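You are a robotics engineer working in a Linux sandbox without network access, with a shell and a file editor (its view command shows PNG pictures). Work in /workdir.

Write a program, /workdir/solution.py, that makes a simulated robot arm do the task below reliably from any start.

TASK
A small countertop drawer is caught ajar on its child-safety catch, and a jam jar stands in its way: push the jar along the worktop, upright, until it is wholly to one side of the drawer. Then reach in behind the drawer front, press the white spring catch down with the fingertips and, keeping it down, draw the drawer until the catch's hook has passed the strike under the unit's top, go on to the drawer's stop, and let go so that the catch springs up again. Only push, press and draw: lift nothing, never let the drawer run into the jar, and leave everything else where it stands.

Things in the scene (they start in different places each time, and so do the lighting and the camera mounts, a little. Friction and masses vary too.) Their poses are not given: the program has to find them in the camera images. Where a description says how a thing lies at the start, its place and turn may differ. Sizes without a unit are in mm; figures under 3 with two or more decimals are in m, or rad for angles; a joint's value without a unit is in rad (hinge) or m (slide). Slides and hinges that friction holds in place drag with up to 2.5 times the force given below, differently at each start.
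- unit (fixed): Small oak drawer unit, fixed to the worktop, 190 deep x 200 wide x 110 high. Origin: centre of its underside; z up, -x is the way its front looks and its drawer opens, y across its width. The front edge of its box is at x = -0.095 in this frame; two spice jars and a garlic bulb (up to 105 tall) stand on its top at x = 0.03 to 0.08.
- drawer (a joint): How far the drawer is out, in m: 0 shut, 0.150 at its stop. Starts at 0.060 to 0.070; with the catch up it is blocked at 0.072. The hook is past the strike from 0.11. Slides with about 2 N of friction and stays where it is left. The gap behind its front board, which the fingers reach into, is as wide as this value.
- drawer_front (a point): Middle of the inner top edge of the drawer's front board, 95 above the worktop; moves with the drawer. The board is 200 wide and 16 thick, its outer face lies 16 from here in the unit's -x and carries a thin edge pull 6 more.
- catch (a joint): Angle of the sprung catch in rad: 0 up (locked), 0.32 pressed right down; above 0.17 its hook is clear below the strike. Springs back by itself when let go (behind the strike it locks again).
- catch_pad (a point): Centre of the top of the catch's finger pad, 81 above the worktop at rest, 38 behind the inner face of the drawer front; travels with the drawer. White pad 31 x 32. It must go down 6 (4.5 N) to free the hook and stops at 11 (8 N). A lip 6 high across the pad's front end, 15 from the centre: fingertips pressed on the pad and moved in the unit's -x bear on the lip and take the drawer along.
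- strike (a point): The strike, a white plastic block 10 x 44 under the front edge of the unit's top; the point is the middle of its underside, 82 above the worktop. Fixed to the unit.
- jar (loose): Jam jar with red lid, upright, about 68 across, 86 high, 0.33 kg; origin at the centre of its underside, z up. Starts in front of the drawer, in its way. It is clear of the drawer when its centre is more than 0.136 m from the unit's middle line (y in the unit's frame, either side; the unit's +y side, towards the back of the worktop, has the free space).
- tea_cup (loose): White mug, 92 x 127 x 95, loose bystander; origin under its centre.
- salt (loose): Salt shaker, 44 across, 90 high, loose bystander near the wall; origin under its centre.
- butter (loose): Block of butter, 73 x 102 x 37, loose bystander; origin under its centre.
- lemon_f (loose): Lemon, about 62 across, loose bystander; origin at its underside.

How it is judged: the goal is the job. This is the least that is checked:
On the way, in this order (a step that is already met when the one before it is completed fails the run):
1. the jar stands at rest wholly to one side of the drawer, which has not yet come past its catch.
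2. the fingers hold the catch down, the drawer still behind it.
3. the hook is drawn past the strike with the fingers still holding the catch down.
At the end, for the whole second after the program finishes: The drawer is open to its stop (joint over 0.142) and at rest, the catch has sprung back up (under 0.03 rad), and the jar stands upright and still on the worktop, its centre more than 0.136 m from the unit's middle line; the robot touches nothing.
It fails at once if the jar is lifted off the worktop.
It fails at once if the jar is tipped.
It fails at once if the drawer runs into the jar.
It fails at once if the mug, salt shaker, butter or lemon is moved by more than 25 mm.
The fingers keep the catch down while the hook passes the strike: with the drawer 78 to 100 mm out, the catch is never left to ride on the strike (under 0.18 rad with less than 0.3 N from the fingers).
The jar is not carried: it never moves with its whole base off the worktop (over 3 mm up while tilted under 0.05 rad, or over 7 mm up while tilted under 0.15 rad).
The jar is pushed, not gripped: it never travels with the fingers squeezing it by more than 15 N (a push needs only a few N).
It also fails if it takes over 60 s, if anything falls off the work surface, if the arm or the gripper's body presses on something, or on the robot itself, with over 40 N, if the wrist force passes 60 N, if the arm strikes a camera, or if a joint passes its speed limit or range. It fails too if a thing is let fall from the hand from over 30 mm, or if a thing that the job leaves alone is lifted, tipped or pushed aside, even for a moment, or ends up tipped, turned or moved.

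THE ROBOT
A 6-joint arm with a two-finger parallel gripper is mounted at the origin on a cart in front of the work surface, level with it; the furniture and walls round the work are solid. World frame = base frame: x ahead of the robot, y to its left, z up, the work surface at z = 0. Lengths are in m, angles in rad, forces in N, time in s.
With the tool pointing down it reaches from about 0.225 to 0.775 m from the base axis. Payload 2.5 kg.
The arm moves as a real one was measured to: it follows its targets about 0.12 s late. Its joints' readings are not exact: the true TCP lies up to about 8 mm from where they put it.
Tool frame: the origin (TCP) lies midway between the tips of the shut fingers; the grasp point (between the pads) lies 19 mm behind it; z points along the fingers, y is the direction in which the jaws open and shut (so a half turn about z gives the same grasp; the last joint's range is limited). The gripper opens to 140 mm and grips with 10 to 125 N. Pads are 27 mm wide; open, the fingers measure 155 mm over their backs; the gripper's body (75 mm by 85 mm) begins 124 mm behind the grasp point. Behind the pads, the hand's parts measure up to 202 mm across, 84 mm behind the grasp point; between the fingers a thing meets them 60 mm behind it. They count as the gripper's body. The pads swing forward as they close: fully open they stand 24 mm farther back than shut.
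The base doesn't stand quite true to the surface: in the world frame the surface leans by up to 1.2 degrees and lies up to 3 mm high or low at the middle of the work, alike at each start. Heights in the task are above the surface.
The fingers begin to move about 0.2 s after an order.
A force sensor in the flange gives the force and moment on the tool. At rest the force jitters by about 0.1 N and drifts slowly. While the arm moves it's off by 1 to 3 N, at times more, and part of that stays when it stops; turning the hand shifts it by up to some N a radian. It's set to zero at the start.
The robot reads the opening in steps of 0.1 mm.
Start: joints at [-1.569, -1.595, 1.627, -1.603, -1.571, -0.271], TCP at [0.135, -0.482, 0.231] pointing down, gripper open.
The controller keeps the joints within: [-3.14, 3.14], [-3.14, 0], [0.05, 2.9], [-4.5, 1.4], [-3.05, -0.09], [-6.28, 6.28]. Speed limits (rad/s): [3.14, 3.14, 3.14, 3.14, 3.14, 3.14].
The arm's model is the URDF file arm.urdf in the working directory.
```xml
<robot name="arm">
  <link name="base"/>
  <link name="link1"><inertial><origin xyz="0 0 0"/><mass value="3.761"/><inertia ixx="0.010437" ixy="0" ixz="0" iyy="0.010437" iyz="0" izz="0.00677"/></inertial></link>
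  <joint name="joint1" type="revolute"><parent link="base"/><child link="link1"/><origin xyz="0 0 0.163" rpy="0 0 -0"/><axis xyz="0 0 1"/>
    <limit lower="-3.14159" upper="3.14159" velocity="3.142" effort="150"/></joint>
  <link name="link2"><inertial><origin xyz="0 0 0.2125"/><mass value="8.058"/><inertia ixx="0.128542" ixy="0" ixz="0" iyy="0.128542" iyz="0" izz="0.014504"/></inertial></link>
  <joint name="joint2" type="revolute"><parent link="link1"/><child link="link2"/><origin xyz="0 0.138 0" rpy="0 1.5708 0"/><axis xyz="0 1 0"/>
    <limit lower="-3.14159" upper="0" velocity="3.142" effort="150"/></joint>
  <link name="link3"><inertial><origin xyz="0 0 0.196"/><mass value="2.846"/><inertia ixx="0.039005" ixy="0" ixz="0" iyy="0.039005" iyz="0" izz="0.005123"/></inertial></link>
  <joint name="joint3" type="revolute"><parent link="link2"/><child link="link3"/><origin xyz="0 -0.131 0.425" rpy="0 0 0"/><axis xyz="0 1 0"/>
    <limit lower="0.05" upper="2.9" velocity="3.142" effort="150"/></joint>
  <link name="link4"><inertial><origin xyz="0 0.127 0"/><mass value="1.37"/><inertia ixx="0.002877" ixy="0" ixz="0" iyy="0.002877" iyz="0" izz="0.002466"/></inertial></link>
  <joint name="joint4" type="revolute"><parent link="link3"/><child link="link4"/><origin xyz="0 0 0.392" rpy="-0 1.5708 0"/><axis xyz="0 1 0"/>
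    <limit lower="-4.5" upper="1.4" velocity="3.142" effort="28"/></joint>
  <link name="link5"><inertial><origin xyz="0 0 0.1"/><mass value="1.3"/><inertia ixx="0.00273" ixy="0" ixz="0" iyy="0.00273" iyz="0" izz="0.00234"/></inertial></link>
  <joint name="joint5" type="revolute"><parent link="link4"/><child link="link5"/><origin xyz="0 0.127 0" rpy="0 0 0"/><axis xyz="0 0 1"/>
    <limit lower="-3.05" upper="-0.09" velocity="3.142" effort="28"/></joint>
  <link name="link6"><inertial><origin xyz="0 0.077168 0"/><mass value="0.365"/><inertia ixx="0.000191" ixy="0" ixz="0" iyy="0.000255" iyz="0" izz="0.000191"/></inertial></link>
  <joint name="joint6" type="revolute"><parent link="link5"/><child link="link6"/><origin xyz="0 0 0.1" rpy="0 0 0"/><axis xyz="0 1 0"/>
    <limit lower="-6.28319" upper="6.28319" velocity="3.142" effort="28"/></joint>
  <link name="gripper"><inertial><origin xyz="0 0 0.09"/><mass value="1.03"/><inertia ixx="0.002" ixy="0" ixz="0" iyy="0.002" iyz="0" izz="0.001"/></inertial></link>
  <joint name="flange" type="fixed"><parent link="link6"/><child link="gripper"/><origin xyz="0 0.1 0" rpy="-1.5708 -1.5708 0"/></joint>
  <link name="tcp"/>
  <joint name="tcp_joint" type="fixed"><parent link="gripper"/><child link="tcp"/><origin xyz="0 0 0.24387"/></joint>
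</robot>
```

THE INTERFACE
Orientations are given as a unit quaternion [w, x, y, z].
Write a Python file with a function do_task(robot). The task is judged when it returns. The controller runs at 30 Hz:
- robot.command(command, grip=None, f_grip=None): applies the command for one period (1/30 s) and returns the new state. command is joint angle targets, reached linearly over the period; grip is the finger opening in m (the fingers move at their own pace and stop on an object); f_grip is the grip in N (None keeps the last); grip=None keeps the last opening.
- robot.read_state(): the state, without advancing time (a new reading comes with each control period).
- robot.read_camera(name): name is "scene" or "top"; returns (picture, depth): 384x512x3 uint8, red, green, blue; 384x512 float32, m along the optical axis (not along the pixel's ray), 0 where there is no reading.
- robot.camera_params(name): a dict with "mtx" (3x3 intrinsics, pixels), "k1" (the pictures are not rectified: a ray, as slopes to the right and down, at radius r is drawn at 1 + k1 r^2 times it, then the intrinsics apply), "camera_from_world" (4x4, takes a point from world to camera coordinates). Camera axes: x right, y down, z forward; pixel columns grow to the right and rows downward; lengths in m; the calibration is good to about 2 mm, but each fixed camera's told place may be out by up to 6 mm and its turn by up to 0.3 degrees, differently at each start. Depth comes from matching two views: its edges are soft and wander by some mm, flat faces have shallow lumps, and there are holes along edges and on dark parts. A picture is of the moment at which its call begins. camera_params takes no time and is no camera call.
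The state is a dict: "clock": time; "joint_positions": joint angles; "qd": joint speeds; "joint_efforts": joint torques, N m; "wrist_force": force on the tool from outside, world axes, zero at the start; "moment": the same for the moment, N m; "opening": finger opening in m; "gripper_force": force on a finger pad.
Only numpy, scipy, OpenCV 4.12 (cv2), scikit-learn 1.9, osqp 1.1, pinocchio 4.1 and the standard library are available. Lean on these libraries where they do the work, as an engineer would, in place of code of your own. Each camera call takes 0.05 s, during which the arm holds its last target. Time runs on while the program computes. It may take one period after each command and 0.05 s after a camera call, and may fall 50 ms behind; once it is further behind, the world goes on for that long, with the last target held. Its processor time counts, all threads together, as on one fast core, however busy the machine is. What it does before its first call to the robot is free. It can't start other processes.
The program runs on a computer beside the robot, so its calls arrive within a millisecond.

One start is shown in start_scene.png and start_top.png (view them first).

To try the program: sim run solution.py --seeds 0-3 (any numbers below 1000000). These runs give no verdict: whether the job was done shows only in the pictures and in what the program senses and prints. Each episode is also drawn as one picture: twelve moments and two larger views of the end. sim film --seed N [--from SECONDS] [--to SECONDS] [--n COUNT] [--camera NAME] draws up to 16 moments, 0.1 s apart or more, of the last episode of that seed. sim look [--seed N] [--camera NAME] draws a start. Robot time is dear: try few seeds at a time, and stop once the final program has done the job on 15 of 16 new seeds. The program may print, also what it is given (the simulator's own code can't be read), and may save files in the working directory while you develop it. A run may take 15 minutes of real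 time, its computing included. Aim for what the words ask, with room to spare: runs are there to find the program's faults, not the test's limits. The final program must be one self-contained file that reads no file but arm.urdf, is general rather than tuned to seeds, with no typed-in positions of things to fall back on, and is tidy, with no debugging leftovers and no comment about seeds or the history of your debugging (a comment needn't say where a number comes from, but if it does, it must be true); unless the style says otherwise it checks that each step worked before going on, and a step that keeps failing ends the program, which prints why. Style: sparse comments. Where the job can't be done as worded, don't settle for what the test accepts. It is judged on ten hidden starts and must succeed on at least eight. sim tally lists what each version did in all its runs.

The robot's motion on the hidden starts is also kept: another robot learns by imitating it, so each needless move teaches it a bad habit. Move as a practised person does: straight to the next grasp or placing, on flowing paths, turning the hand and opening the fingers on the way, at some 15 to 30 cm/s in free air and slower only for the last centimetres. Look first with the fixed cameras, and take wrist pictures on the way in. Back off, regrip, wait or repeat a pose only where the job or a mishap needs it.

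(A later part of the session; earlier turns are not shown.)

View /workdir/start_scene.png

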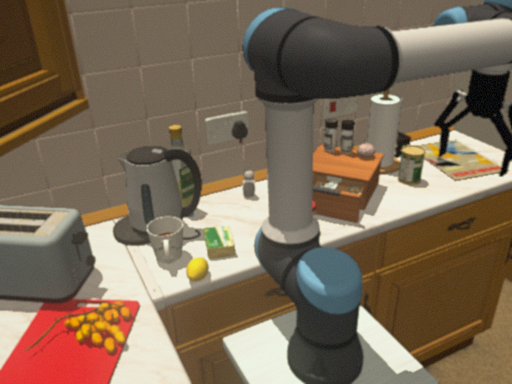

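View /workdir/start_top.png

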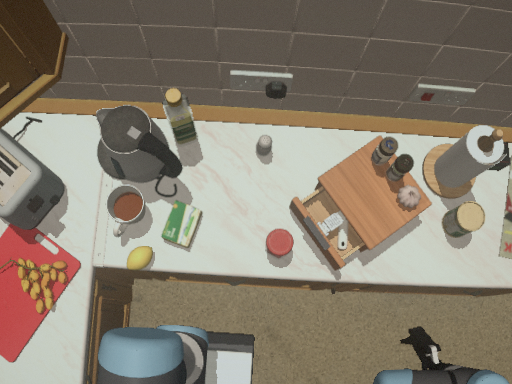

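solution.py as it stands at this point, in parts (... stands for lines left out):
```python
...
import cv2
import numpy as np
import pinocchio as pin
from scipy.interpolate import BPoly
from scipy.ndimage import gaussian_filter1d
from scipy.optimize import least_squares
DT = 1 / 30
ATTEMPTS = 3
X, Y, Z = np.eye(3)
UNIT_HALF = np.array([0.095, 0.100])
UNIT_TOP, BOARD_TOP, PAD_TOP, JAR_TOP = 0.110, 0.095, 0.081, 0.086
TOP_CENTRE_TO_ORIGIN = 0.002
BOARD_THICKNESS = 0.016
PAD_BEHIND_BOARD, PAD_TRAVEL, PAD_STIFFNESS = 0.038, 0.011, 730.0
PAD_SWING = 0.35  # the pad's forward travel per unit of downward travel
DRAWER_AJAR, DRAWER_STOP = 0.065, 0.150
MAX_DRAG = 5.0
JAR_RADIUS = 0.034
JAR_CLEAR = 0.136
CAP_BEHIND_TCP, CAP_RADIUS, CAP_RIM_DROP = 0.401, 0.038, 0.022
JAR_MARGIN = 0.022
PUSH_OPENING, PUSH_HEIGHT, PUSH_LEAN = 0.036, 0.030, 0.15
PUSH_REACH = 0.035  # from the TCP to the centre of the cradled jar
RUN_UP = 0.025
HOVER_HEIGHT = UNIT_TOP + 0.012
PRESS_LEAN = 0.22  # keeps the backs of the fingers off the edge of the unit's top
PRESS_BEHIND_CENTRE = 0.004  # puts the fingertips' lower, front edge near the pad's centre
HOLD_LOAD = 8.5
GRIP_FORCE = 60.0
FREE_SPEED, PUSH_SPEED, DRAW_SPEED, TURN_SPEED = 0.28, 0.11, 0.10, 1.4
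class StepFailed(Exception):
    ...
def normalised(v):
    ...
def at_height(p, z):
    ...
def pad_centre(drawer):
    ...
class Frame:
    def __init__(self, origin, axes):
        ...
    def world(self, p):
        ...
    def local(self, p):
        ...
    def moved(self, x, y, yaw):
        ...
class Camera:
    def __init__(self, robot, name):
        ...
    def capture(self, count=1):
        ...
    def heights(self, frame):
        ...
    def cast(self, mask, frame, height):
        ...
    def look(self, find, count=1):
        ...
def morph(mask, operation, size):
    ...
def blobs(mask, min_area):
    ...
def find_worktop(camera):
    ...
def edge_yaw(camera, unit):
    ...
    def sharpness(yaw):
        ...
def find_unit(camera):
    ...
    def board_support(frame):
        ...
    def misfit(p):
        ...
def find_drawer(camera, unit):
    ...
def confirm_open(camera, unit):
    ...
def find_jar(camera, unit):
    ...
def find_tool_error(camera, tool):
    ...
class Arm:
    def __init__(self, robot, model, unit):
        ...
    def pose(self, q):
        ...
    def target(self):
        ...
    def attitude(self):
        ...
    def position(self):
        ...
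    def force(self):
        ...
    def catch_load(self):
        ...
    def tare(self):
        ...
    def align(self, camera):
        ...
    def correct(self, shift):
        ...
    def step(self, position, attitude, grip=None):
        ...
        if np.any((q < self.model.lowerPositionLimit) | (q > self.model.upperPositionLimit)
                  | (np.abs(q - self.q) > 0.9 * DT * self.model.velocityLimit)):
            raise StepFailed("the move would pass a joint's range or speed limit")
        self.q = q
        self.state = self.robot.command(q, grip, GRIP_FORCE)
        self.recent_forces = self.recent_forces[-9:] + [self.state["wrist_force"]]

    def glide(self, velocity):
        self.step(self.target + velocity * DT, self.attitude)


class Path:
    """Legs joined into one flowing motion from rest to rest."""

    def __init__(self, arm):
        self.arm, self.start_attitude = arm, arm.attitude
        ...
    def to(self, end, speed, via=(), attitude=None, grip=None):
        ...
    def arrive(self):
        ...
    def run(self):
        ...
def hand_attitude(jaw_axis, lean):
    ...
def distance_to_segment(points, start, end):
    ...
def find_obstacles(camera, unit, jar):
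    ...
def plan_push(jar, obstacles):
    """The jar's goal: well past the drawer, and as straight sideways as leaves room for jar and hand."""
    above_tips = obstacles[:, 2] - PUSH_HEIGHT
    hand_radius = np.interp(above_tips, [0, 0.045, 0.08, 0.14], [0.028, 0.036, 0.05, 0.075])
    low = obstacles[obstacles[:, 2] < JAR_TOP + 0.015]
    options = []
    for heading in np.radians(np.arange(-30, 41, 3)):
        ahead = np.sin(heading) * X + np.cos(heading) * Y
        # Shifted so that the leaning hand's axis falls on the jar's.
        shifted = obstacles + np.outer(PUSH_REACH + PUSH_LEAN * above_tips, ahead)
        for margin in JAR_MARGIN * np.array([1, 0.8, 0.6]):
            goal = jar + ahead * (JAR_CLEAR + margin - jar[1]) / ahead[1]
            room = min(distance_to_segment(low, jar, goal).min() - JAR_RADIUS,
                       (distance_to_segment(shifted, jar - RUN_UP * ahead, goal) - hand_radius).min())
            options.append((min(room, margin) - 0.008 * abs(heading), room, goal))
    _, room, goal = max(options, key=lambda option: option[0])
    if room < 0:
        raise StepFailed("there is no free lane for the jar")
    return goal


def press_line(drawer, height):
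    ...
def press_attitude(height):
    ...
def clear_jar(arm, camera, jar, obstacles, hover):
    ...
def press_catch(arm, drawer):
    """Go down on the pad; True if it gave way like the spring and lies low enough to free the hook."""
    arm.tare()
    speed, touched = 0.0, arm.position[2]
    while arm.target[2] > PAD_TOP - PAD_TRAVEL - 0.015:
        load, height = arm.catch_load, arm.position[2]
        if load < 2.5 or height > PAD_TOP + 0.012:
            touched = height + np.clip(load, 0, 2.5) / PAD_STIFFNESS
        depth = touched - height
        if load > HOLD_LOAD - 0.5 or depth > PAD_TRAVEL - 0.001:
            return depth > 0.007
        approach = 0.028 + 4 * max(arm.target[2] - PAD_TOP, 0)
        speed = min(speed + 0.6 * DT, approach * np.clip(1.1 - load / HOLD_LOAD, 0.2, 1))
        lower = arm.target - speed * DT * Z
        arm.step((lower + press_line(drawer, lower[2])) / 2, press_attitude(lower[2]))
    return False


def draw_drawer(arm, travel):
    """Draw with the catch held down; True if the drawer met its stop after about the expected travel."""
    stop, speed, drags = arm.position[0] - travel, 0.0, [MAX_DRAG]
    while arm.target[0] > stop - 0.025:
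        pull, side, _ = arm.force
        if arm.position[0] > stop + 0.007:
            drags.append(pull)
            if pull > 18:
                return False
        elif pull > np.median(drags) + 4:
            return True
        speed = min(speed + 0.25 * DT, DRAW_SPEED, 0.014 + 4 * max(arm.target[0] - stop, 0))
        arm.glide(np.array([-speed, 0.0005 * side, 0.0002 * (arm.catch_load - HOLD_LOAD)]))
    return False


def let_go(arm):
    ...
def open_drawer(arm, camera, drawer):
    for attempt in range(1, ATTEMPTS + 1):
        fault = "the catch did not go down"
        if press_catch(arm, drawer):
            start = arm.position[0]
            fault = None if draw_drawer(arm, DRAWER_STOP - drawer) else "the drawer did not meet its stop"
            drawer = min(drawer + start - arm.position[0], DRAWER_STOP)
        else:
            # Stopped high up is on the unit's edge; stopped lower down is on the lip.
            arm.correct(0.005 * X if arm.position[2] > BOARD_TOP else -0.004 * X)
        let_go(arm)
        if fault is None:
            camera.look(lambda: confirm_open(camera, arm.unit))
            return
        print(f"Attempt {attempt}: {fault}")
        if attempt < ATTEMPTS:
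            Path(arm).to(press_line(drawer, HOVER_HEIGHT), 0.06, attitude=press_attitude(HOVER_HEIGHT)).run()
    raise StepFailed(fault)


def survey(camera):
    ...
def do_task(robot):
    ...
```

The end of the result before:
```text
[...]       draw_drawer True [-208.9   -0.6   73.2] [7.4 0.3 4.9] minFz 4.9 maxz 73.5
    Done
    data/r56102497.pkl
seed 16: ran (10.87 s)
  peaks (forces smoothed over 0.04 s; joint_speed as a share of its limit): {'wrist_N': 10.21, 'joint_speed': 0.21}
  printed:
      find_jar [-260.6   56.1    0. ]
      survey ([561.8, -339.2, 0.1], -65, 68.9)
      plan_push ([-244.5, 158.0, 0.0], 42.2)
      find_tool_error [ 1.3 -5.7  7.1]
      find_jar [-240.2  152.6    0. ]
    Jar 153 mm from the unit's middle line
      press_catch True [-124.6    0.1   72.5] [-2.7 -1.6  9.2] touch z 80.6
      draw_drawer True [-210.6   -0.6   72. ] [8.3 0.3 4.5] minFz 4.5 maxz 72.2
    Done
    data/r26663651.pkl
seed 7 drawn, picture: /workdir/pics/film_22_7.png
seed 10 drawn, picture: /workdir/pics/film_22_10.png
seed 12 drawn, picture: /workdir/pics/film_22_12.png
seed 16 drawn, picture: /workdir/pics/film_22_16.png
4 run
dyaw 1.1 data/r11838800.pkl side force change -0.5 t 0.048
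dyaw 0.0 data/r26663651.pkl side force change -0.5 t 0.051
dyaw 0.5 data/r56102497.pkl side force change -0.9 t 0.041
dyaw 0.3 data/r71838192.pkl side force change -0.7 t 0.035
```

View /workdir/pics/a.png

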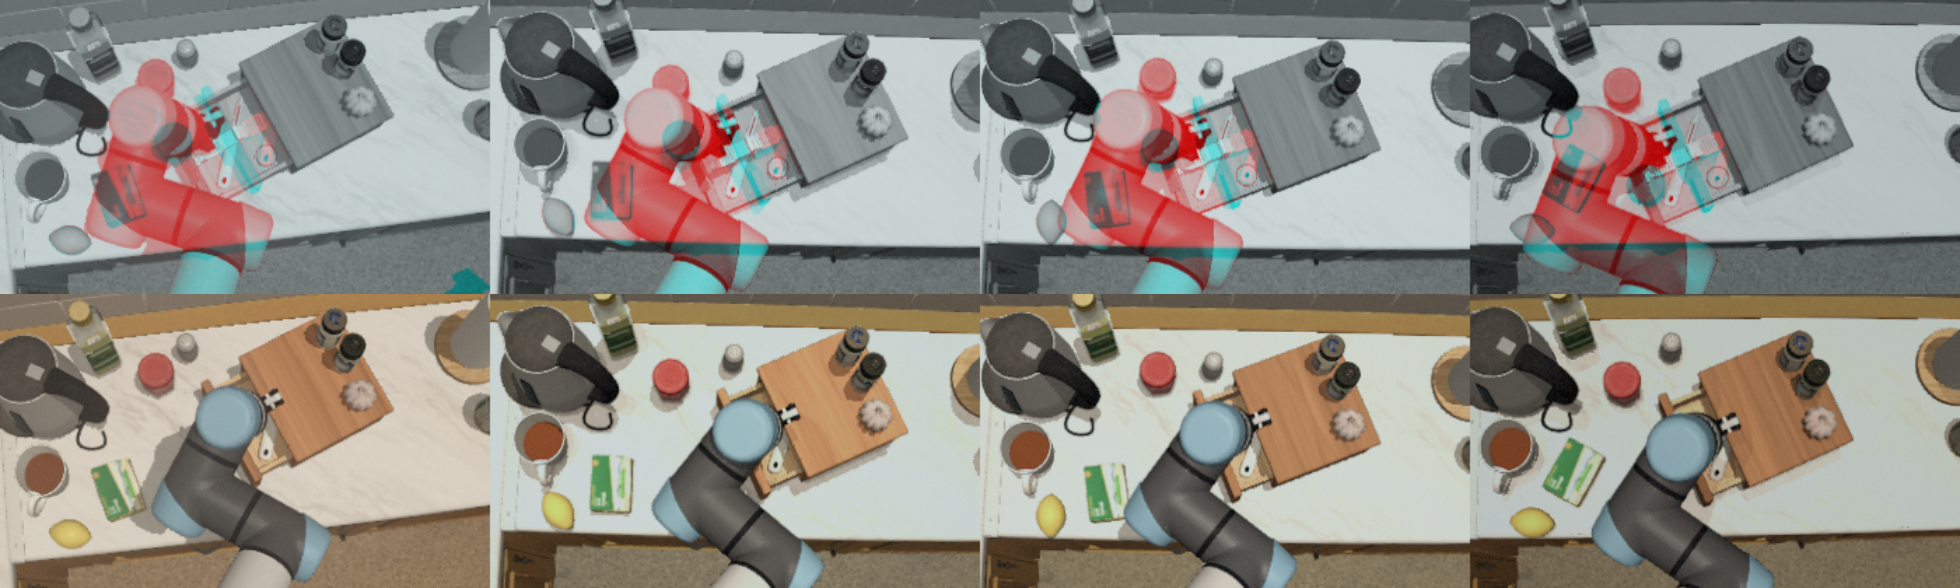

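```bash
cd /workdir; python - <<'E'
s=open('solution.py').read()
def rep(a,b):
    global s
    assert s.count(a)==1,a
    s=s.replace(a,b)
rep("min(room, margin) - 0.008","min(room, margin) + 0.4 * margin - 0.008")
rep("            return depth > 0.007\n","            print(f\"Catch pressed {depth * 1e3:.1f} mm with {load:.1f} N\")\n            return depth > 0.007\n")
rep("+ 4:\n            return True","+ 4:\n            print(f\"Drawer stopped after {stop + travel - arm.position[0]:.3f} m of an expected {travel:.3f} m\")\n            return True")
rep("""            fault = None if draw_drawer(arm, DRAWER_STOP - drawer) else "the drawer did not meet its stop"
""","""            fault = None if draw_drawer(arm, DRAWER_STOP - drawer) else "the drawer did not meet its stop"
""")
rep('''    def glide(self, velocity):
        self.step(self.target + velocity * DT, self.attitude)

''','')
rep("        arm.glide(np.array([-speed, 0.0005 * side, 0.0002 * (arm.catch_load - HOLD_LOAD)]))","        velocity = np.array([-speed, 0.0005 * side, 0.0002 * (arm.catch_load - HOLD_LOAD)])\n        arm.step(arm.target + velocity * DT, arm.attitude)")
open('solution.py','w').write(s)
E
cat solution.py; sim run solution.py --seeds 100-107
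```

```text
"""Push the jam jar aside, press the child-safety catch and draw the drawer to its stop.

Positions are in the drawer unit's frame, as the top camera sees it, unless named otherwise.
"""
import cv2
import numpy as np
import pinocchio as pin
from scipy.interpolate import BPoly
from scipy.ndimage import gaussian_filter1d
from scipy.optimize import least_squares

DT = 1 / 30
ATTEMPTS = 3
X, Y, Z = np.eye(3)

UNIT_HALF = np.array([0.095, 0.100])
UNIT_TOP, BOARD_TOP, PAD_TOP, JAR_TOP = 0.110, 0.095, 0.081, 0.086
TOP_CENTRE_TO_ORIGIN = 0.002
BOARD_THICKNESS = 0.016
PAD_BEHIND_BOARD, PAD_TRAVEL, PAD_STIFFNESS = 0.038, 0.011, 730.0
PAD_SWING = 0.35  # the pad's forward travel per unit of downward travel
DRAWER_AJAR, DRAWER_STOP = 0.065, 0.150
MAX_DRAG = 5.0
JAR_RADIUS = 0.034
JAR_CLEAR = 0.136

CAP_BEHIND_TCP, CAP_RADIUS, CAP_RIM_DROP = 0.401, 0.038, 0.022

JAR_MARGIN = 0.022
PUSH_OPENING, PUSH_HEIGHT, PUSH_LEAN = 0.036, 0.030, 0.15
PUSH_REACH = 0.035  # from the TCP to the centre of the cradled jar
RUN_UP = 0.025
HOVER_HEIGHT = UNIT_TOP + 0.012
PRESS_LEAN = 0.22  # keeps the backs of the fingers off the edge of the unit's top
PRESS_BEHIND_CENTRE = 0.004  # puts the fingertips' lower, front edge near the pad's centre
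HOLD_LOAD = 8.5
GRIP_FORCE = 60.0
FREE_SPEED, PUSH_SPEED, DRAW_SPEED, TURN_SPEED = 0.28, 0.11, 0.10, 1.4


class StepFailed(Exception):
    pass


def normalised(v):
    return v / np.linalg.norm(v)


def at_height(p, z):
    return np.array([p[0], p[1], z])


def pad_centre(drawer):
    return np.array([PAD_BEHIND_BOARD - UNIT_HALF[0] - drawer, 0, PAD_TOP])


class Frame:
    def __init__(self, origin, axes):
        self.origin, self.axes = origin, axes

    def world(self, p):
        return self.origin + np.asarray(p) @ self.axes.T

    def local(self, p):
        return (p - self.origin) @ self.axes

    def moved(self, x, y, yaw):
        return Frame(self.world([x, y, 0]), self.axes @ pin.exp3(yaw * Z))


class Camera:
    def __init__(self, robot, name):
        self.robot, self.name = robot, name
        params = robot.camera_params(name)
        mtx, pose = np.asarray(params["mtx"]), np.linalg.inv(params["camera_from_world"])
        rows, cols = np.mgrid[:384, :512]
        x, y = (cols - mtx[0, 2]) / mtx[0, 0], (rows - mtx[1, 2]) / mtx[1, 1]
        drawn, scale = x * x + y * y, 1.0
        for _ in range(8):
            scale = 1 / (1 + params["k1"] * drawn * scale ** 2)
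        self.rays = np.dstack([x * scale, y * scale, np.ones_like(x)]) @ pose[:3, :3].T
        self.origin = pose[:3, 3]
        self.colour = self.points = self.state = None

    def capture(self, count=1):
        """Store colour planes and world points (NaN without depth), averaged over some pictures."""
        self.state = self.robot.read_state()
        colours, depths = zip(*(self.robot.read_camera(self.name) for _ in range(count)))
        valid = np.count_nonzero(depths, axis=0)
        depth = np.sum(depths, axis=0) / np.where(valid, valid, np.nan)
        self.colour = np.moveaxis(np.mean(colours, axis=0, dtype=np.float32), -1, 0)
        self.points = self.origin + self.rays * depth[..., None]

    def heights(self, frame):
        return (self.points - frame.origin) @ frame.axes[:, 2]

    def cast(self, mask, frame, height):
        """The frame's x and y at which the masked pixels' rays reach a height."""
        origin, rays = frame.local(self.origin), self.rays[mask] @ frame.axes
        return origin[:2] + rays[:, :2] * (height - origin[2]) / rays[:, 2:]

    def look(self, find, count=1):
        """Take fresh pictures until find() succeeds on them."""
        for attempt in range(1, ATTEMPTS + 1):
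            self.capture(count)
            try:
                return find()
            except StepFailed:
                if attempt == ATTEMPTS:
                    raise


def morph(mask, operation, size):
    return cv2.morphologyEx(mask.astype(np.uint8), operation, np.ones((size, size), np.uint8)) > 0


def blobs(mask, min_area):
    mask = morph(morph(mask, cv2.MORPH_CLOSE, 3), cv2.MORPH_OPEN, 5)
    count, labels, stats, _ = cv2.connectedComponentsWithStats(mask.astype(np.uint8))
    return [labels == i for i in range(1, count) if stats[i, cv2.CC_STAT_AREA] >= min_area]


def find_worktop(camera):
    cloud = camera.points[::3, ::3].reshape(-1, 3)
    x, y, z = cloud.T
    cloud = cloud[(np.abs(z) < 0.03) & (x > 0.25) & (np.hypot(x, y) < 0.8)]
    if len(cloud) < 500:
        raise StepFailed("the worktop is not in view")
    design, inliers = np.c_[cloud[:, :2], np.ones(len(cloud))], slice(None)
    for tolerance in (0.012, 0.008, 0.006, 0.006, 0.006):
        a, b, c = np.linalg.lstsq(design[inliers], cloud[inliers, 2], rcond=None)[0]
        inliers = np.abs(design @ [a, b, c] - cloud[:, 2]) < tolerance
    ahead, up = normalised(X + a * Z), normalised(Z - a * X - b * Y)
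    return Frame(c * Z, np.column_stack([ahead, np.cross(up, ahead), up]))


def edge_yaw(camera, unit):
    """The small turn that best lines the unit's frame up with its colour edges, which are sharper than depth's."""
    red, _, blue = camera.colour
    strength = np.hypot(*np.gradient(red - blue)) + 0.5 * np.hypot(*np.gradient(blue))
    edges = strength > 12
    x, y = camera.cast(edges, unit, UNIT_TOP).T
    on_unit = (x > -0.20) & (x < UNIT_HALF[0] + 0.015) & (np.abs(y) < UNIT_HALF[1] + 0.02)
    points, weights = (x + 1j * y)[on_unit], strength[edges][on_unit]

    def sharpness(yaw):
        turned = points * np.exp(-1j * yaw)
        profiles = [np.histogram(c, 1000, (-0.25, 0.25), weights=weights)[0] for c in (turned.real, turned.imag)]
        return np.sum(gaussian_filter1d(profiles, 3, order=1) ** 2)

    return max(np.radians(np.arange(-3.5, 3.5, 0.1)), key=sharpness)


def find_unit(camera):
    """The unit's frame, from the outline of its top and the side on which the drawer front stands."""
    worktop = find_worktop(camera)
    height = camera.heights(worktop)
    for top in blobs(np.abs(height - UNIT_TOP) < 0.012, 3000):
        centre, size, angle = cv2.minAreaRect(camera.cast(top, worktop, UNIT_TOP).astype(np.float32))
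        if np.abs(size - 2 * UNIT_HALF).max() < 0.035:
            break
    else:
        raise StepFailed("the drawer unit is not in view")
    board_level = camera.points[np.abs(height - BOARD_TOP) < 0.012]

    def board_support(frame):
        x, y, _ = frame.local(board_level).T
        return np.sum((x < -0.14) & (x > -0.20) & (np.abs(y) < UNIT_HALF[1]))

    rough = max((worktop.moved(*centre, np.radians(angle + 90 * k)) for k in range(4)), key=board_support)
    outline = top & ~morph(top, cv2.MORPH_ERODE, 3) & ~morph(height > UNIT_TOP + 0.02, cv2.MORPH_DILATE, 11)

    def misfit(p):
        return (np.abs(camera.cast(outline, rough.moved(*p[:3]), UNIT_TOP)) - p[3:]).max(axis=1)

    fit = least_squares(misfit, [0, 0, 0, *UNIT_HALF], loss="cauchy", f_scale=0.002).x
    fitted = rough.moved(*fit[:3])
    return fitted.moved(0, 0, edge_yaw(camera, fitted)).moved(TOP_CENTRE_TO_ORIGIN, 0, 0)


def find_drawer(camera, unit):
    """How far the drawer stands ajar, from the top of its front board on either side of the pull."""
    x, y = camera.cast(np.abs(camera.heights(unit) - BOARD_TOP) < 0.012, unit, BOARD_TOP).T
    out = -x - UNIT_HALF[0] - BOARD_THICKNESS / 2
    out = out[(np.abs(y) > 0.05) & (np.abs(y) < UNIT_HALF[1]) & (np.abs(out - DRAWER_AJAR) < 0.03)]
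    if len(out) < 20:
        raise StepFailed("the drawer front is not in view")
    return np.median(out)


def confirm_open(camera, unit):
    """With the drawer open and the catch up, the hook shows in front of the unit, higher than the pad."""
    x, y, z = unit.local(camera.points[np.abs(camera.heights(unit) - PAD_TOP) < 0.03]).T
    behind_pad = x - pad_centre(DRAWER_STOP)[0]
    z = z[(np.abs(y) < 0.012) & (behind_pad > 0.04) & (behind_pad < 0.07)]
    if np.sum(z > PAD_TOP + 0.003) < 12:
        raise StepFailed("the raised hook of the open drawer is not seen")


def find_jar(camera, unit):
    """The centre of the red lid; the enclosing circle tolerates a partly hidden rim."""
    red, green, blue = camera.colour
    level = np.abs(camera.heights(unit) - JAR_TOP) < 0.015
    for lid in blobs((red > 1.5 * green) & (green - blue < 0.25 * (red - green)), 300):
        centre, radius = cv2.minEnclosingCircle(camera.cast(lid, unit, JAR_TOP).astype(np.float32))
        if abs(radius - JAR_RADIUS) < 0.006 and level[lid].mean() > 0.5:
            return at_height(centre, 0)
    raise StepFailed("no upright jar is in view")


def find_tool_error(camera, tool):
    """World shift from the tool as the joints report it to the tool as seen, by the blue cap on its axis."""
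    red, green, blue = camera.colour
    blueness = (green + blue - 2 * red) / (green + blue + 2 * red + 60)
    back = Frame(tool.translation, tool.rotation * [1, -1, -1])
    height = camera.heights(back)
    face = np.abs(height - CAP_BEHIND_TCP) < 0.025
    face[face] = np.linalg.norm(camera.cast(face, back, CAP_BEHIND_TCP), axis=1) < 0.7 * CAP_RADIUS
    if face.sum() > 100:
        top = np.median(height[face])
        for cap in blobs(morph(face, cv2.MORPH_DILATE, 41) & (blueness > np.median(blueness[face]) - 0.03), 600):
            disc = camera.cast(cap, back, top - CAP_RIM_DROP)
            centre, radii = disc.mean(axis=0), 2 * np.sqrt(np.linalg.eigvalsh(np.cov(disc.T)))
            if np.linalg.norm(centre) < 0.022 and np.abs(radii - CAP_RADIUS).max() < 0.004:
                return back.axes @ at_height(centre, top - CAP_BEHIND_TCP)
    raise StepFailed("the wrist cap is not in view")


class Arm:
    def __init__(self, robot, model, unit):
        self.robot, self.model, self.unit = robot, model, unit
        self.data, self.tcp = model.createData(), model.getFrameId("tcp")
        self.state = robot.read_state()
        self.q = np.array(self.state["joint_positions"])
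        self.tool_error = np.zeros(3)
        self.force_zero = np.zeros(3)
        self.recent_forces = [self.state["wrist_force"]]

    def pose(self, q):
        pin.framesForwardKinematics(self.model, self.data, np.asarray(q))
        return self.data.oMf[self.tcp].copy()

    @property
    def target(self):
        return self.unit.local(self.pose(self.q).translation + self.tool_error)

    @property
    def attitude(self):
        return self.unit.axes.T @ self.pose(self.q).rotation

    @property
    def position(self):
        return self.unit.local(self.pose(self.state["joint_positions"]).translation + self.tool_error)

    @property
    def force(self):
        return (np.mean(self.recent_forces[-2:], axis=0) - self.force_zero) @ self.unit.axes

    @property
    def catch_load(self):
        """The force along the pad's swing: drawing helps to hold the catch down."""
        return self.force @ (Z + PAD_SWING * X)

    def tare(self):
        self.force_zero = np.median(self.recent_forces, axis=0)

    def align(self, camera):
        try:
            self.tool_error = camera.look(
                lambda: find_tool_error(camera, self.pose(camera.state["joint_positions"])))
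        except StepFailed as reason:
            print(f"Going on with the given calibration: {reason}")

    def correct(self, shift):
        self.tool_error = self.tool_error + self.unit.axes @ shift

    def step(self, position, attitude, grip=None):
        goal, rotation = self.unit.world(position) - self.tool_error, self.unit.axes @ attitude
        q = self.q.copy()
        for _ in range(3):
            pose = self.pose(q)
            jacobian = pin.computeFrameJacobian(self.model, self.data, q, self.tcp, pin.LOCAL_WORLD_ALIGNED)
            q += np.linalg.solve(jacobian, np.r_[goal - pose.translation, pin.log3(rotation @ pose.rotation.T)])
        if np.any((q < self.model.lowerPositionLimit) | (q > self.model.upperPositionLimit)
                  | (np.abs(q - self.q) > 0.9 * DT * self.model.velocityLimit)):
            raise StepFailed("the move would pass a joint's range or speed limit")
        self.q = q
        self.state = self.robot.command(q, grip, GRIP_FORCE)
        self.recent_forces = self.recent_forces[-9:] + [self.state["wrist_force"]]


class Path:
    """Legs joined into one flowing motion from rest to rest."""

    def __init__(self, arm):
        self.arm, self.start_attitude = arm, arm.attitude
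        self.times, self.knots, self.grips = [0.0], [np.r_[arm.target, 0, 0, 0]], [None]

    def to(self, end, speed, via=(), attitude=None, grip=None):
        """Add a Bezier leg with the control points via; speed is a number or a profile along the leg."""
        start, share = self.knots[-1], np.linspace(0, 1, 21)
        turn = np.zeros(3) if attitude is None else pin.log3(attitude @ self.start_attitude.T) - start[3:]
        points = BPoly(np.array([start[:3], *via, end])[:, None], [0, 1])(share)
        speeds = np.interp(share[1:], np.linspace(0, 1, np.size(speed)), np.atleast_1d(speed))
        times = np.cumsum(np.linalg.norm(np.diff(points, axis=0), axis=1) / speeds)
        times *= max(1, np.linalg.norm(turn) / TURN_SPEED / times[-1])
        self.knots.extend(np.c_[points[1:], start[3:] + np.outer(times / times[-1], turn)])
        self.times.extend(self.times[-1] + times)
        self.grips.extend([grip] * len(times))
        return self

    def arrive(self):
        """Keep the blend into the next leg from cutting the last one short."""
        self.knots.append(self.knots[-1])
        self.times.append(self.times[-1] + 0.1)
        self.grips.append(None)
        return self

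    def run(self):
        window = np.hanning(11)[1:-1]
        ticks = DT * np.arange(2 - len(window), np.ceil(self.times[-1] / DT) + len(window))
        samples = np.column_stack([np.convolve(np.interp(ticks, self.times, column), window / window.sum(), "valid")
                                   for column in np.c_[self.knots, self.times].T])
        for sample in samples:
            grip = self.grips[np.searchsorted(self.times[:-1], sample[6])]
            self.arm.step(sample[:3], pin.exp3(sample[3:6]) @ self.start_attitude, grip)
            if np.linalg.norm(self.arm.force) > 35:
                raise StepFailed("the hand ran into something")


def hand_attitude(jaw_axis, lean):
    """Fingers down, then turned by the rotation vector lean."""
    return pin.exp3(lean) @ np.column_stack([np.cross(jaw_axis, -Z), jaw_axis, -Z])


def distance_to_segment(points, start, end):
    offsets, along = (points - start)[:, :2], (end - start)[:2]
    share = np.clip(offsets @ along / (along @ along), 0, 1)
    return np.linalg.norm(offsets - np.outer(share, along), axis=1)


def find_obstacles(camera, unit, jar):
    height = camera.heights(unit)
    solid = morph((height > 0.02) & (height < 0.3), cv2.MORPH_OPEN, 3)
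    solid[solid] = np.linalg.norm(camera.cast(solid, unit, JAR_TOP) - jar[:2], axis=1) > JAR_RADIUS + 0.012
    points = unit.local(camera.points[solid][::3])
    distance = np.linalg.norm((points - jar)[:, :2], axis=1)
    return points[(distance > JAR_RADIUS + 0.012) & (distance < 0.26)]


def plan_push(jar, obstacles):
    """The jar's goal: well past the drawer, and as straight sideways as leaves room for jar and hand."""
    above_tips = obstacles[:, 2] - PUSH_HEIGHT
    hand_radius = np.interp(above_tips, [0, 0.045, 0.08, 0.14], [0.028, 0.036, 0.05, 0.075])
    low = obstacles[obstacles[:, 2] < JAR_TOP + 0.015]
    options = []
    for heading in np.radians(np.arange(-30, 41, 3)):
        ahead = np.sin(heading) * X + np.cos(heading) * Y
        # Shifted so that the leaning hand's axis falls on the jar's.
        shifted = obstacles + np.outer(PUSH_REACH + PUSH_LEAN * above_tips, ahead)
        for margin in JAR_MARGIN * np.array([1, 0.8, 0.6]):
            goal = jar + ahead * (JAR_CLEAR + margin - jar[1]) / ahead[1]
            room = min(distance_to_segment(low, jar, goal).min() - JAR_RADIUS,
                       (distance_to_segment(shifted, jar - RUN_UP * ahead, goal) - hand_radius).min())
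            options.append((min(room, margin) + 0.4 * margin - 0.008 * abs(heading), room, goal))
    _, room, goal = max(options, key=lambda option: option[0])
    if room < 0:
        raise StepFailed("there is no free lane for the jar")
    return goal


def press_line(drawer, height):
    """The fingertips' way in: along the leaning fingers to the pad, then along the pad's swing."""
    above = height - PAD_TOP
    return pad_centre(drawer) + above * Z + (PRESS_BEHIND_CENTRE + min(-PRESS_LEAN * above, PAD_SWING * above)) * X


def press_attitude(height):
    """The push's lean keeps the wrist from hiding the jar, so it is only given up on the way in."""
    side_lean = np.interp(height, [PAD_TOP + 0.004, HOVER_HEIGHT], [0, PUSH_LEAN])
    return hand_attitude(X, side_lean * X - PRESS_LEAN * Y)


def clear_jar(arm, camera, jar, obstacles, hover):
    """Push the jar, cradled against the part-open fingers, and swing on to hover over the catch."""
    for _ in range(ATTEMPTS):
        goal = plan_push(jar, obstacles)
        ahead = normalised(goal - jar)
        across = np.cross(ahead, Z)
        touch, end = (at_height(p - PUSH_REACH * ahead, PUSH_HEIGHT) for p in (jar, goal))
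        behind = touch - RUN_UP * ahead
        Path(arm).to(behind, [FREE_SPEED] * 5 + [0.12], via=[at_height(behind - 0.07 * ahead, 0.15)],
                     attitude=hand_attitude(across, PUSH_LEAN * across), grip=PUSH_OPENING).run()
        arm.align(camera)

        path = Path(arm).to(touch, 0.06).to(end, [0.06] + [PUSH_SPEED] * 4 + [0.06]).arrive()
        path.to(end - 0.018 * ahead + 0.012 * Z, 0.13)
        path.to(hover, [FREE_SPEED] * 4 + [0.1], via=[at_height(end - 0.04 * ahead, 0.17), at_height(hover, 0.165)],
                attitude=press_attitude(HOVER_HEIGHT), grip=0.0).run()

        jar = camera.look(lambda: find_jar(camera, arm.unit))
        print(f"Jar {jar[1] * 1e3:.0f} mm from the unit's middle line")
        if jar[1] > JAR_CLEAR + 0.005:
            # The cradled jar shows where the fingertips really were.
            arm.correct(np.clip(0.7 * (jar - goal), -0.007, 0.007))
            return
    raise StepFailed("the jar is still in the drawer's way")


def press_catch(arm, drawer):
    """Go down on the pad; True if it gave way like the spring and lies low enough to free the hook."""
    arm.tare()
    speed, touched = 0.0, arm.position[2]
    while arm.target[2] > PAD_TOP - PAD_TRAVEL - 0.015:
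        load, height = arm.catch_load, arm.position[2]
        if load < 2.5 or height > PAD_TOP + 0.012:
            touched = height + np.clip(load, 0, 2.5) / PAD_STIFFNESS
        depth = touched - height
        if load > HOLD_LOAD - 0.5 or depth > PAD_TRAVEL - 0.001:
            print(f"Catch pressed {depth * 1e3:.1f} mm with {load:.1f} N")
            return depth > 0.007
        approach = 0.028 + 4 * max(arm.target[2] - PAD_TOP, 0)
        speed = min(speed + 0.6 * DT, approach * np.clip(1.1 - load / HOLD_LOAD, 0.2, 1))
        lower = arm.target - speed * DT * Z
        arm.step((lower + press_line(drawer, lower[2])) / 2, press_attitude(lower[2]))
    return False


def draw_drawer(arm, travel):
    """Draw with the catch held down; True if the drawer met its stop after about the expected travel."""
    stop, speed, drags = arm.position[0] - travel, 0.0, [MAX_DRAG]
    while arm.target[0] > stop - 0.025:
        pull, side, _ = arm.force
        if arm.position[0] > stop + 0.007:
            drags.append(pull)
            if pull > 18:
                return False
        elif pull > np.median(drags) + 4:
            print(f"Drawer stopped after {stop + travel - arm.position[0]:.3f} m of an expected {travel:.3f} m")
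            return True
        speed = min(speed + 0.25 * DT, DRAW_SPEED, 0.014 + 4 * max(arm.target[0] - stop, 0))
        velocity = np.array([-speed, 0.0005 * side, 0.0002 * (arm.catch_load - HOLD_LOAD)])
        arm.step(arm.target + velocity * DT, arm.attitude)
    return False


def let_go(arm):
    """Ease the pull and rise with the pad, so that the drawer stays put, then leave the drawer."""
    released = arm.position + 0.012 * (Z + PAD_SWING * X)
    Path(arm).to(released, 0.04).to(at_height(released - 0.008 * X, 0.14), 0.2).run()


def open_drawer(arm, camera, drawer):
    for attempt in range(1, ATTEMPTS + 1):
        fault = "the catch did not go down"
        if press_catch(arm, drawer):
            start = arm.position[0]
            fault = None if draw_drawer(arm, DRAWER_STOP - drawer) else "the drawer did not meet its stop"
            drawer = min(drawer + start - arm.position[0], DRAWER_STOP)
        else:
            # Stopped high up is on the unit's edge; stopped lower down is on the lip.
            arm.correct(0.005 * X if arm.position[2] > BOARD_TOP else -0.004 * X)
        let_go(arm)
        if fault is None:
            camera.look(lambda: confirm_open(camera, arm.unit))
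            return
        print(f"Attempt {attempt}: {fault}")
        if attempt < ATTEMPTS:
            Path(arm).to(press_line(drawer, HOVER_HEIGHT), 0.06, attitude=press_attitude(HOVER_HEIGHT)).run()
    raise StepFailed(fault)


def survey(camera):
    unit = find_unit(camera)
    jar = find_jar(camera, unit)
    return unit, find_drawer(camera, unit), jar, find_obstacles(camera, unit, jar)


def do_task(robot):
    model = pin.buildModelFromUrdf("arm.urdf")
    camera = Camera(robot, "top")
    try:
        unit, drawer, jar, obstacles = camera.look(lambda: survey(camera), count=2)
        arm = Arm(robot, model, unit)
        clear_jar(arm, camera, jar, obstacles, press_line(drawer, HOVER_HEIGHT))
        open_drawer(arm, camera, drawer)
    except StepFailed as reason:
        print(f"Stopped: {reason}")
    else:
        print("Done")
seed 100: ran (10.85 s, 0.07 s of it while the program computed)
  peaks (forces smoothed over 0.04 s; joint_speed as a share of its limit): {'wrist_N': 10.86, 'joint_speed': 0.24}
  printed:
    Jar 159 mm from the unit's middle line
    Catch pressed 9.7 mm with 8.4 N
    Drawer stopped after 0.082 m of an expected 0.079 m
    Done
seed 101: ran (10.54 s, 0.06 s of it while the program computed)
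  peaks (forces smoothed over 0.04 s; joint_speed as a share of its limit): {'wrist_N': 8.81, 'joint_speed': 0.23}
  printed:
    Jar 155 mm from the unit's middle line
    Catch pressed 10.3 mm with 8.1 N
    Drawer stopped after 0.088 m of an expected 0.087 m
    Done
seed 102: ran (10.3 s, 0.05 s of it while the program computed)
  peaks (forces smoothed over 0.04 s; joint_speed as a share of its limit): {'wrist_N': 10.91, 'joint_speed': 0.22}
  printed:
    Jar 159 mm from the unit's middle line
    Catch pressed 8.7 mm with 8.1 N
    Drawer stopped after 0.085 m of an expected 0.083 m
    Done
seed 103: ran (10.52 s)
  peaks (forces smoothed over 0.04 s; joint_speed as a share of its limit): {'wrist_N': 10.07, 'joint_speed': 0.27}
  printed:
    Jar 159 mm from the unit's middle line
    Catch pressed 8.5 mm with 8.1 N
    Drawer stopped after 0.084 m of an expected 0.080 m
    Done
seed 104: ran (10.78 s)
  peaks (forces smoothed over 0.04 s; joint_speed as a share of its limit): {'wrist_N': 9.53, 'joint_speed': 0.2}
  printed:
    Jar 154 mm from the unit's middle line
    Catch pressed 9.7 mm with 8.0 N
    Drawer stopped after 0.087 m of an expected 0.086 m
    Done
seed 105: ran (10.82 s)
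  peaks (forces smoothed over 0.04 s; joint_speed as a share of its limit): {'wrist_N': 11.78, 'joint_speed': 0.22}
  printed:
    Jar 156 mm from the unit's middle line
    Catch pressed 10.3 mm with 7.8 N
    Drawer stopped after 0.093 m of an expected 0.086 m
    Done
seed 106: ran (10.82 s)
  peaks (forces smoothed over 0.04 s; joint_speed as a share of its limit): {'wrist_N': 10.8, 'joint_speed': 0.29}
  printed:
    Jar 157 mm from the unit's middle line
    Catch pressed 9.4 mm with 8.2 N
    Drawer stopped after 0.085 m of an expected 0.080 m
    Done
seed 107: ran (10.72 s)
  peaks (forces smoothed over 0.04 s; joint_speed as a share of its limit): {'wrist_N': 10.79, 'joint_speed': 0.31}
  printed:
    Jar 153 mm from the unit's middle line
    Catch pressed 9.5 mm with 8.0 N
    Drawer stopped after 0.087 m of an expected 0.083 m
    Done
seed 100 drawn, picture: /workdir/pics/film_30_100.png
seed 101 drawn, picture: /workdir/pics/film_30_101.png
seed 102 drawn, picture: /workdir/pics/film_30_102.png
seed 103 drawn, picture: /workdir/pics/film_30_103.png
seed 104 drawn, picture: /workdir/pics/film_30_104.png
seed 105 drawn, picture: /workdir/pics/film_30_105.png
seed 106 drawn, picture: /workdir/pics/film_30_106.png
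seed 107 drawn, picture: /workdir/pics/film_30_107.png
8 run
```

```bash
cd /workdir; sim run solution.py --seeds 108-115 | grep -v drawn; sim tally; python -c "
import cv2,glob,numpy as np
A=[]
for s in range(100,116):
    im=cv2.imread(glob.glob(f'pics/film_*_{s}.png')[-1]);A.append(cv2.putText(np.hstack([im[790:1020,130:500],im[790:1020,740:1070]]),str(s),(5,20),0,.7,(0,255,255),2))
for k in(0,1):cv2.imwrite(f'pics/end{k}.png',np.vstack([np.hstack(A[i:i+2]) for i in range(8*k,8*k+8,2)]))"
```

View /workdir/pics/end0.png

View /workdir/pics/end1.png

```text
seed 108: ran (10.58 s)
  peaks (forces smoothed over 0.04 s; joint_speed as a share of its limit): {'wrist_N': 10.52, 'joint_speed': 0.29}
  printed:
    Jar 158 mm from the unit's middle line
    Catch pressed 9.4 mm with 8.1 N
    Drawer stopped after 0.090 m of an expected 0.087 m
    Done
seed 109: ran (11.02 s)
  peaks (forces smoothed over 0.04 s; joint_speed as a share of its limit): {'wrist_N': 9.24, 'joint_speed': 0.29}
  printed:
    Jar 151 mm from the unit's middle line
    Catch pressed 10.0 mm with 8.1 N
    Drawer stopped after 0.086 m of an expected 0.084 m
    Done
seed 110: ran (11.27 s, 0.05 s of it while the program computed)
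  peaks (forces smoothed over 0.04 s; joint_speed as a share of its limit): {'wrist_N': 9.96, 'joint_speed': 0.22}
  printed:
    Jar 153 mm from the unit's middle line
    Catch pressed 8.5 mm with 8.4 N
    Drawer stopped after 0.090 m of an expected 0.087 m
    Done
seed 111: ran (10.52 s)
  peaks (forces smoothed over 0.04 s; joint_speed as a share of its limit): {'wrist_N': 10.15, 'joint_speed': 0.24}
  printed:
    Jar 157 mm from the unit's middle line
    Catch pressed 8.5 mm with 8.1 N
    Drawer stopped after 0.085 m of an expected 0.080 m
    Done
seed 112: ran (10.52 s)
  peaks (forces smoothed over 0.04 s; joint_speed as a share of its limit): {'wrist_N': 12.27, 'joint_speed': 0.24}
  printed:
    Jar 156 mm from the unit's middle line
    Catch pressed 9.6 mm with 8.1 N
    Drawer stopped after 0.092 m of an expected 0.087 m
    Done
seed 113: ran (10.58 s)
  peaks (forces smoothed over 0.04 s; joint_speed as a share of its limit): {'wrist_N': 10.34, 'joint_speed': 0.31}
  printed:
    Jar 158 mm from the unit's middle line
    Catch pressed 8.2 mm with 8.4 N
    Drawer stopped after 0.089 m of an expected 0.082 m
    Stopped: the raised hook of the open drawer is not seen
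seed 114: ran (10.75 s)
  peaks (forces smoothed over 0.04 s; joint_speed as a share of its limit): {'wrist_N': 9.99, 'joint_speed': 0.29}
  printed:
    Jar 152 mm from the unit's middle line
    Catch pressed 9.1 mm with 8.1 N
    Drawer stopped after 0.086 m of an expected 0.083 m
    Done
seed 115: ran (10.75 s)
  peaks (forces smoothed over 0.04 s; joint_speed as a share of its limit): {'wrist_N': 11.02, 'joint_speed': 0.28}
  printed:
    Jar 154 mm from the unit's middle line
    Catch pressed 8.6 mm with 8.1 N
    Drawer stopped after 0.094 m of an expected 0.088 m
    Done
8 run
version 1, grab.py: 6 runs, on seeds 0-5; peak wrist force 0 N, highest fall 0 mm, largest shift of a thing to be left alone 3 mm
version 2, t1.py: 1 runs, on seeds 3; peak wrist force 23 N, highest fall 0 mm, largest shift of a thing to be left alone 89 mm
version 3, dbg.py: 3 runs, on seeds 1-3; peak wrist force 22 N, highest fall 0 mm, largest shift of a thing to be left alone 89 mm
version 4, dbg.py: 4 runs, on seeds 1-4; peak wrist force 12 N, highest fall 0 mm, largest shift of a thing to be left alone 89 mm
version 5, dbg.py: 4 runs, on seeds 20,23,27-28; peak wrist force 14 N, highest fall 0 mm, largest shift of a thing to be left alone 90 mm
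version 6, dbg.py: 4 runs, on seeds 7,10,12,16; peak wrist force 11 N, highest fall 0 mm, largest shift of a thing to be left alone 87 mm
version 7, solution.py as it stands: 16 runs, on seeds 100-115; peak wrist force 12 N, highest fall 0 mm, largest shift of a thing to be left alone 90 mm
```

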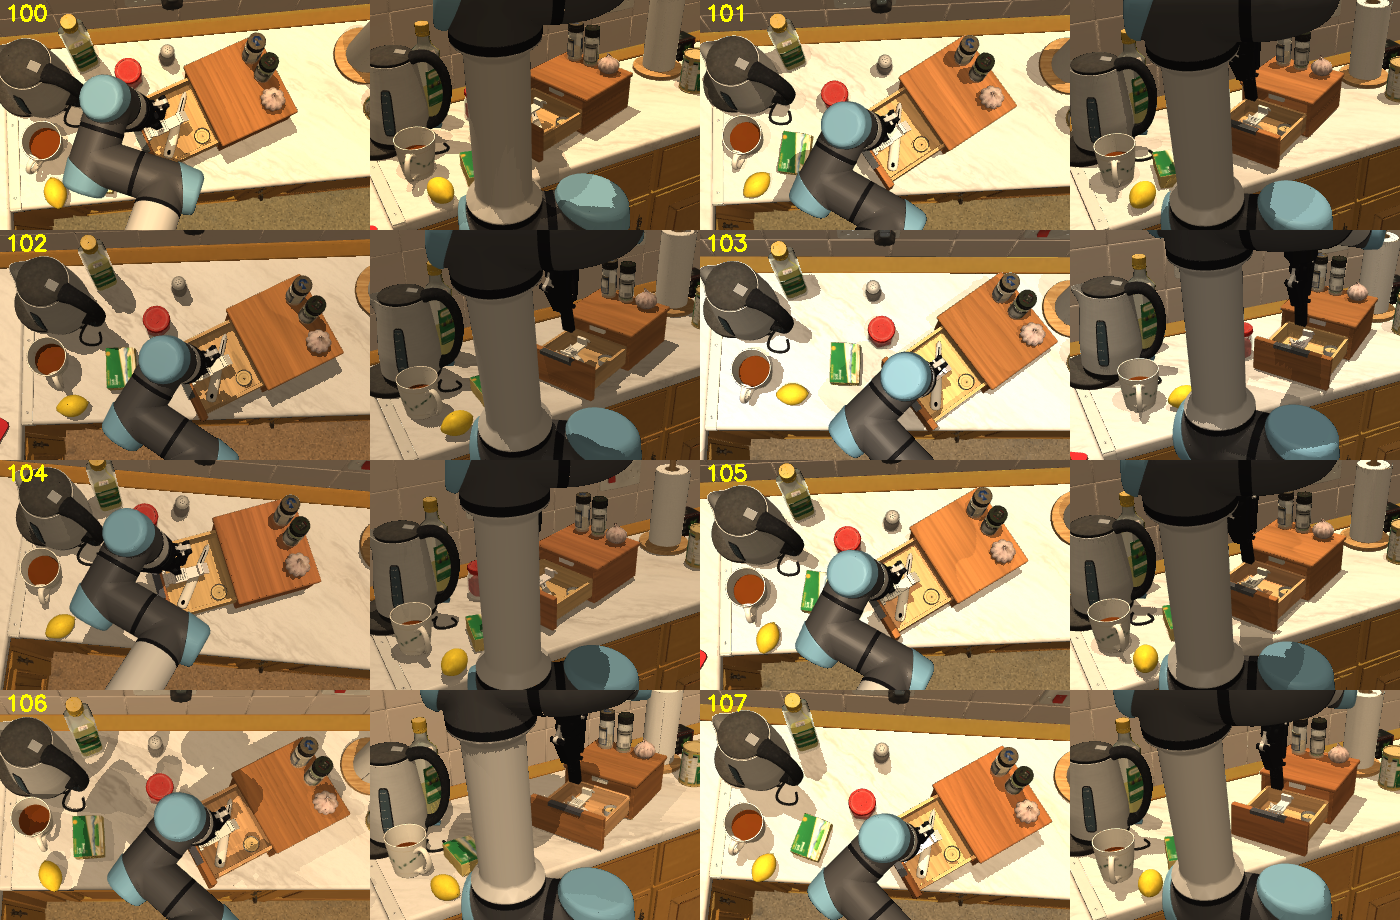

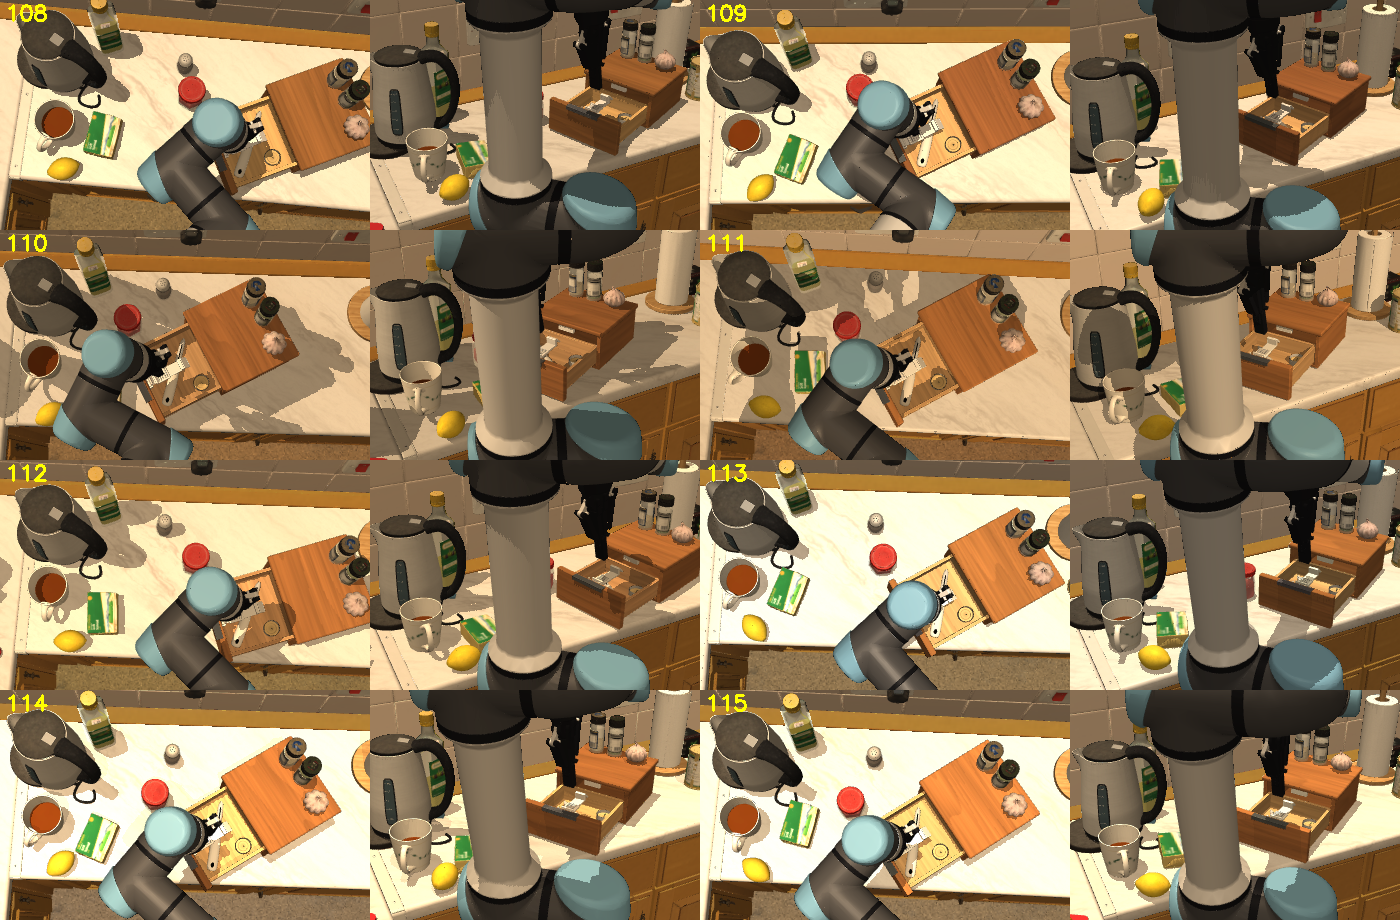

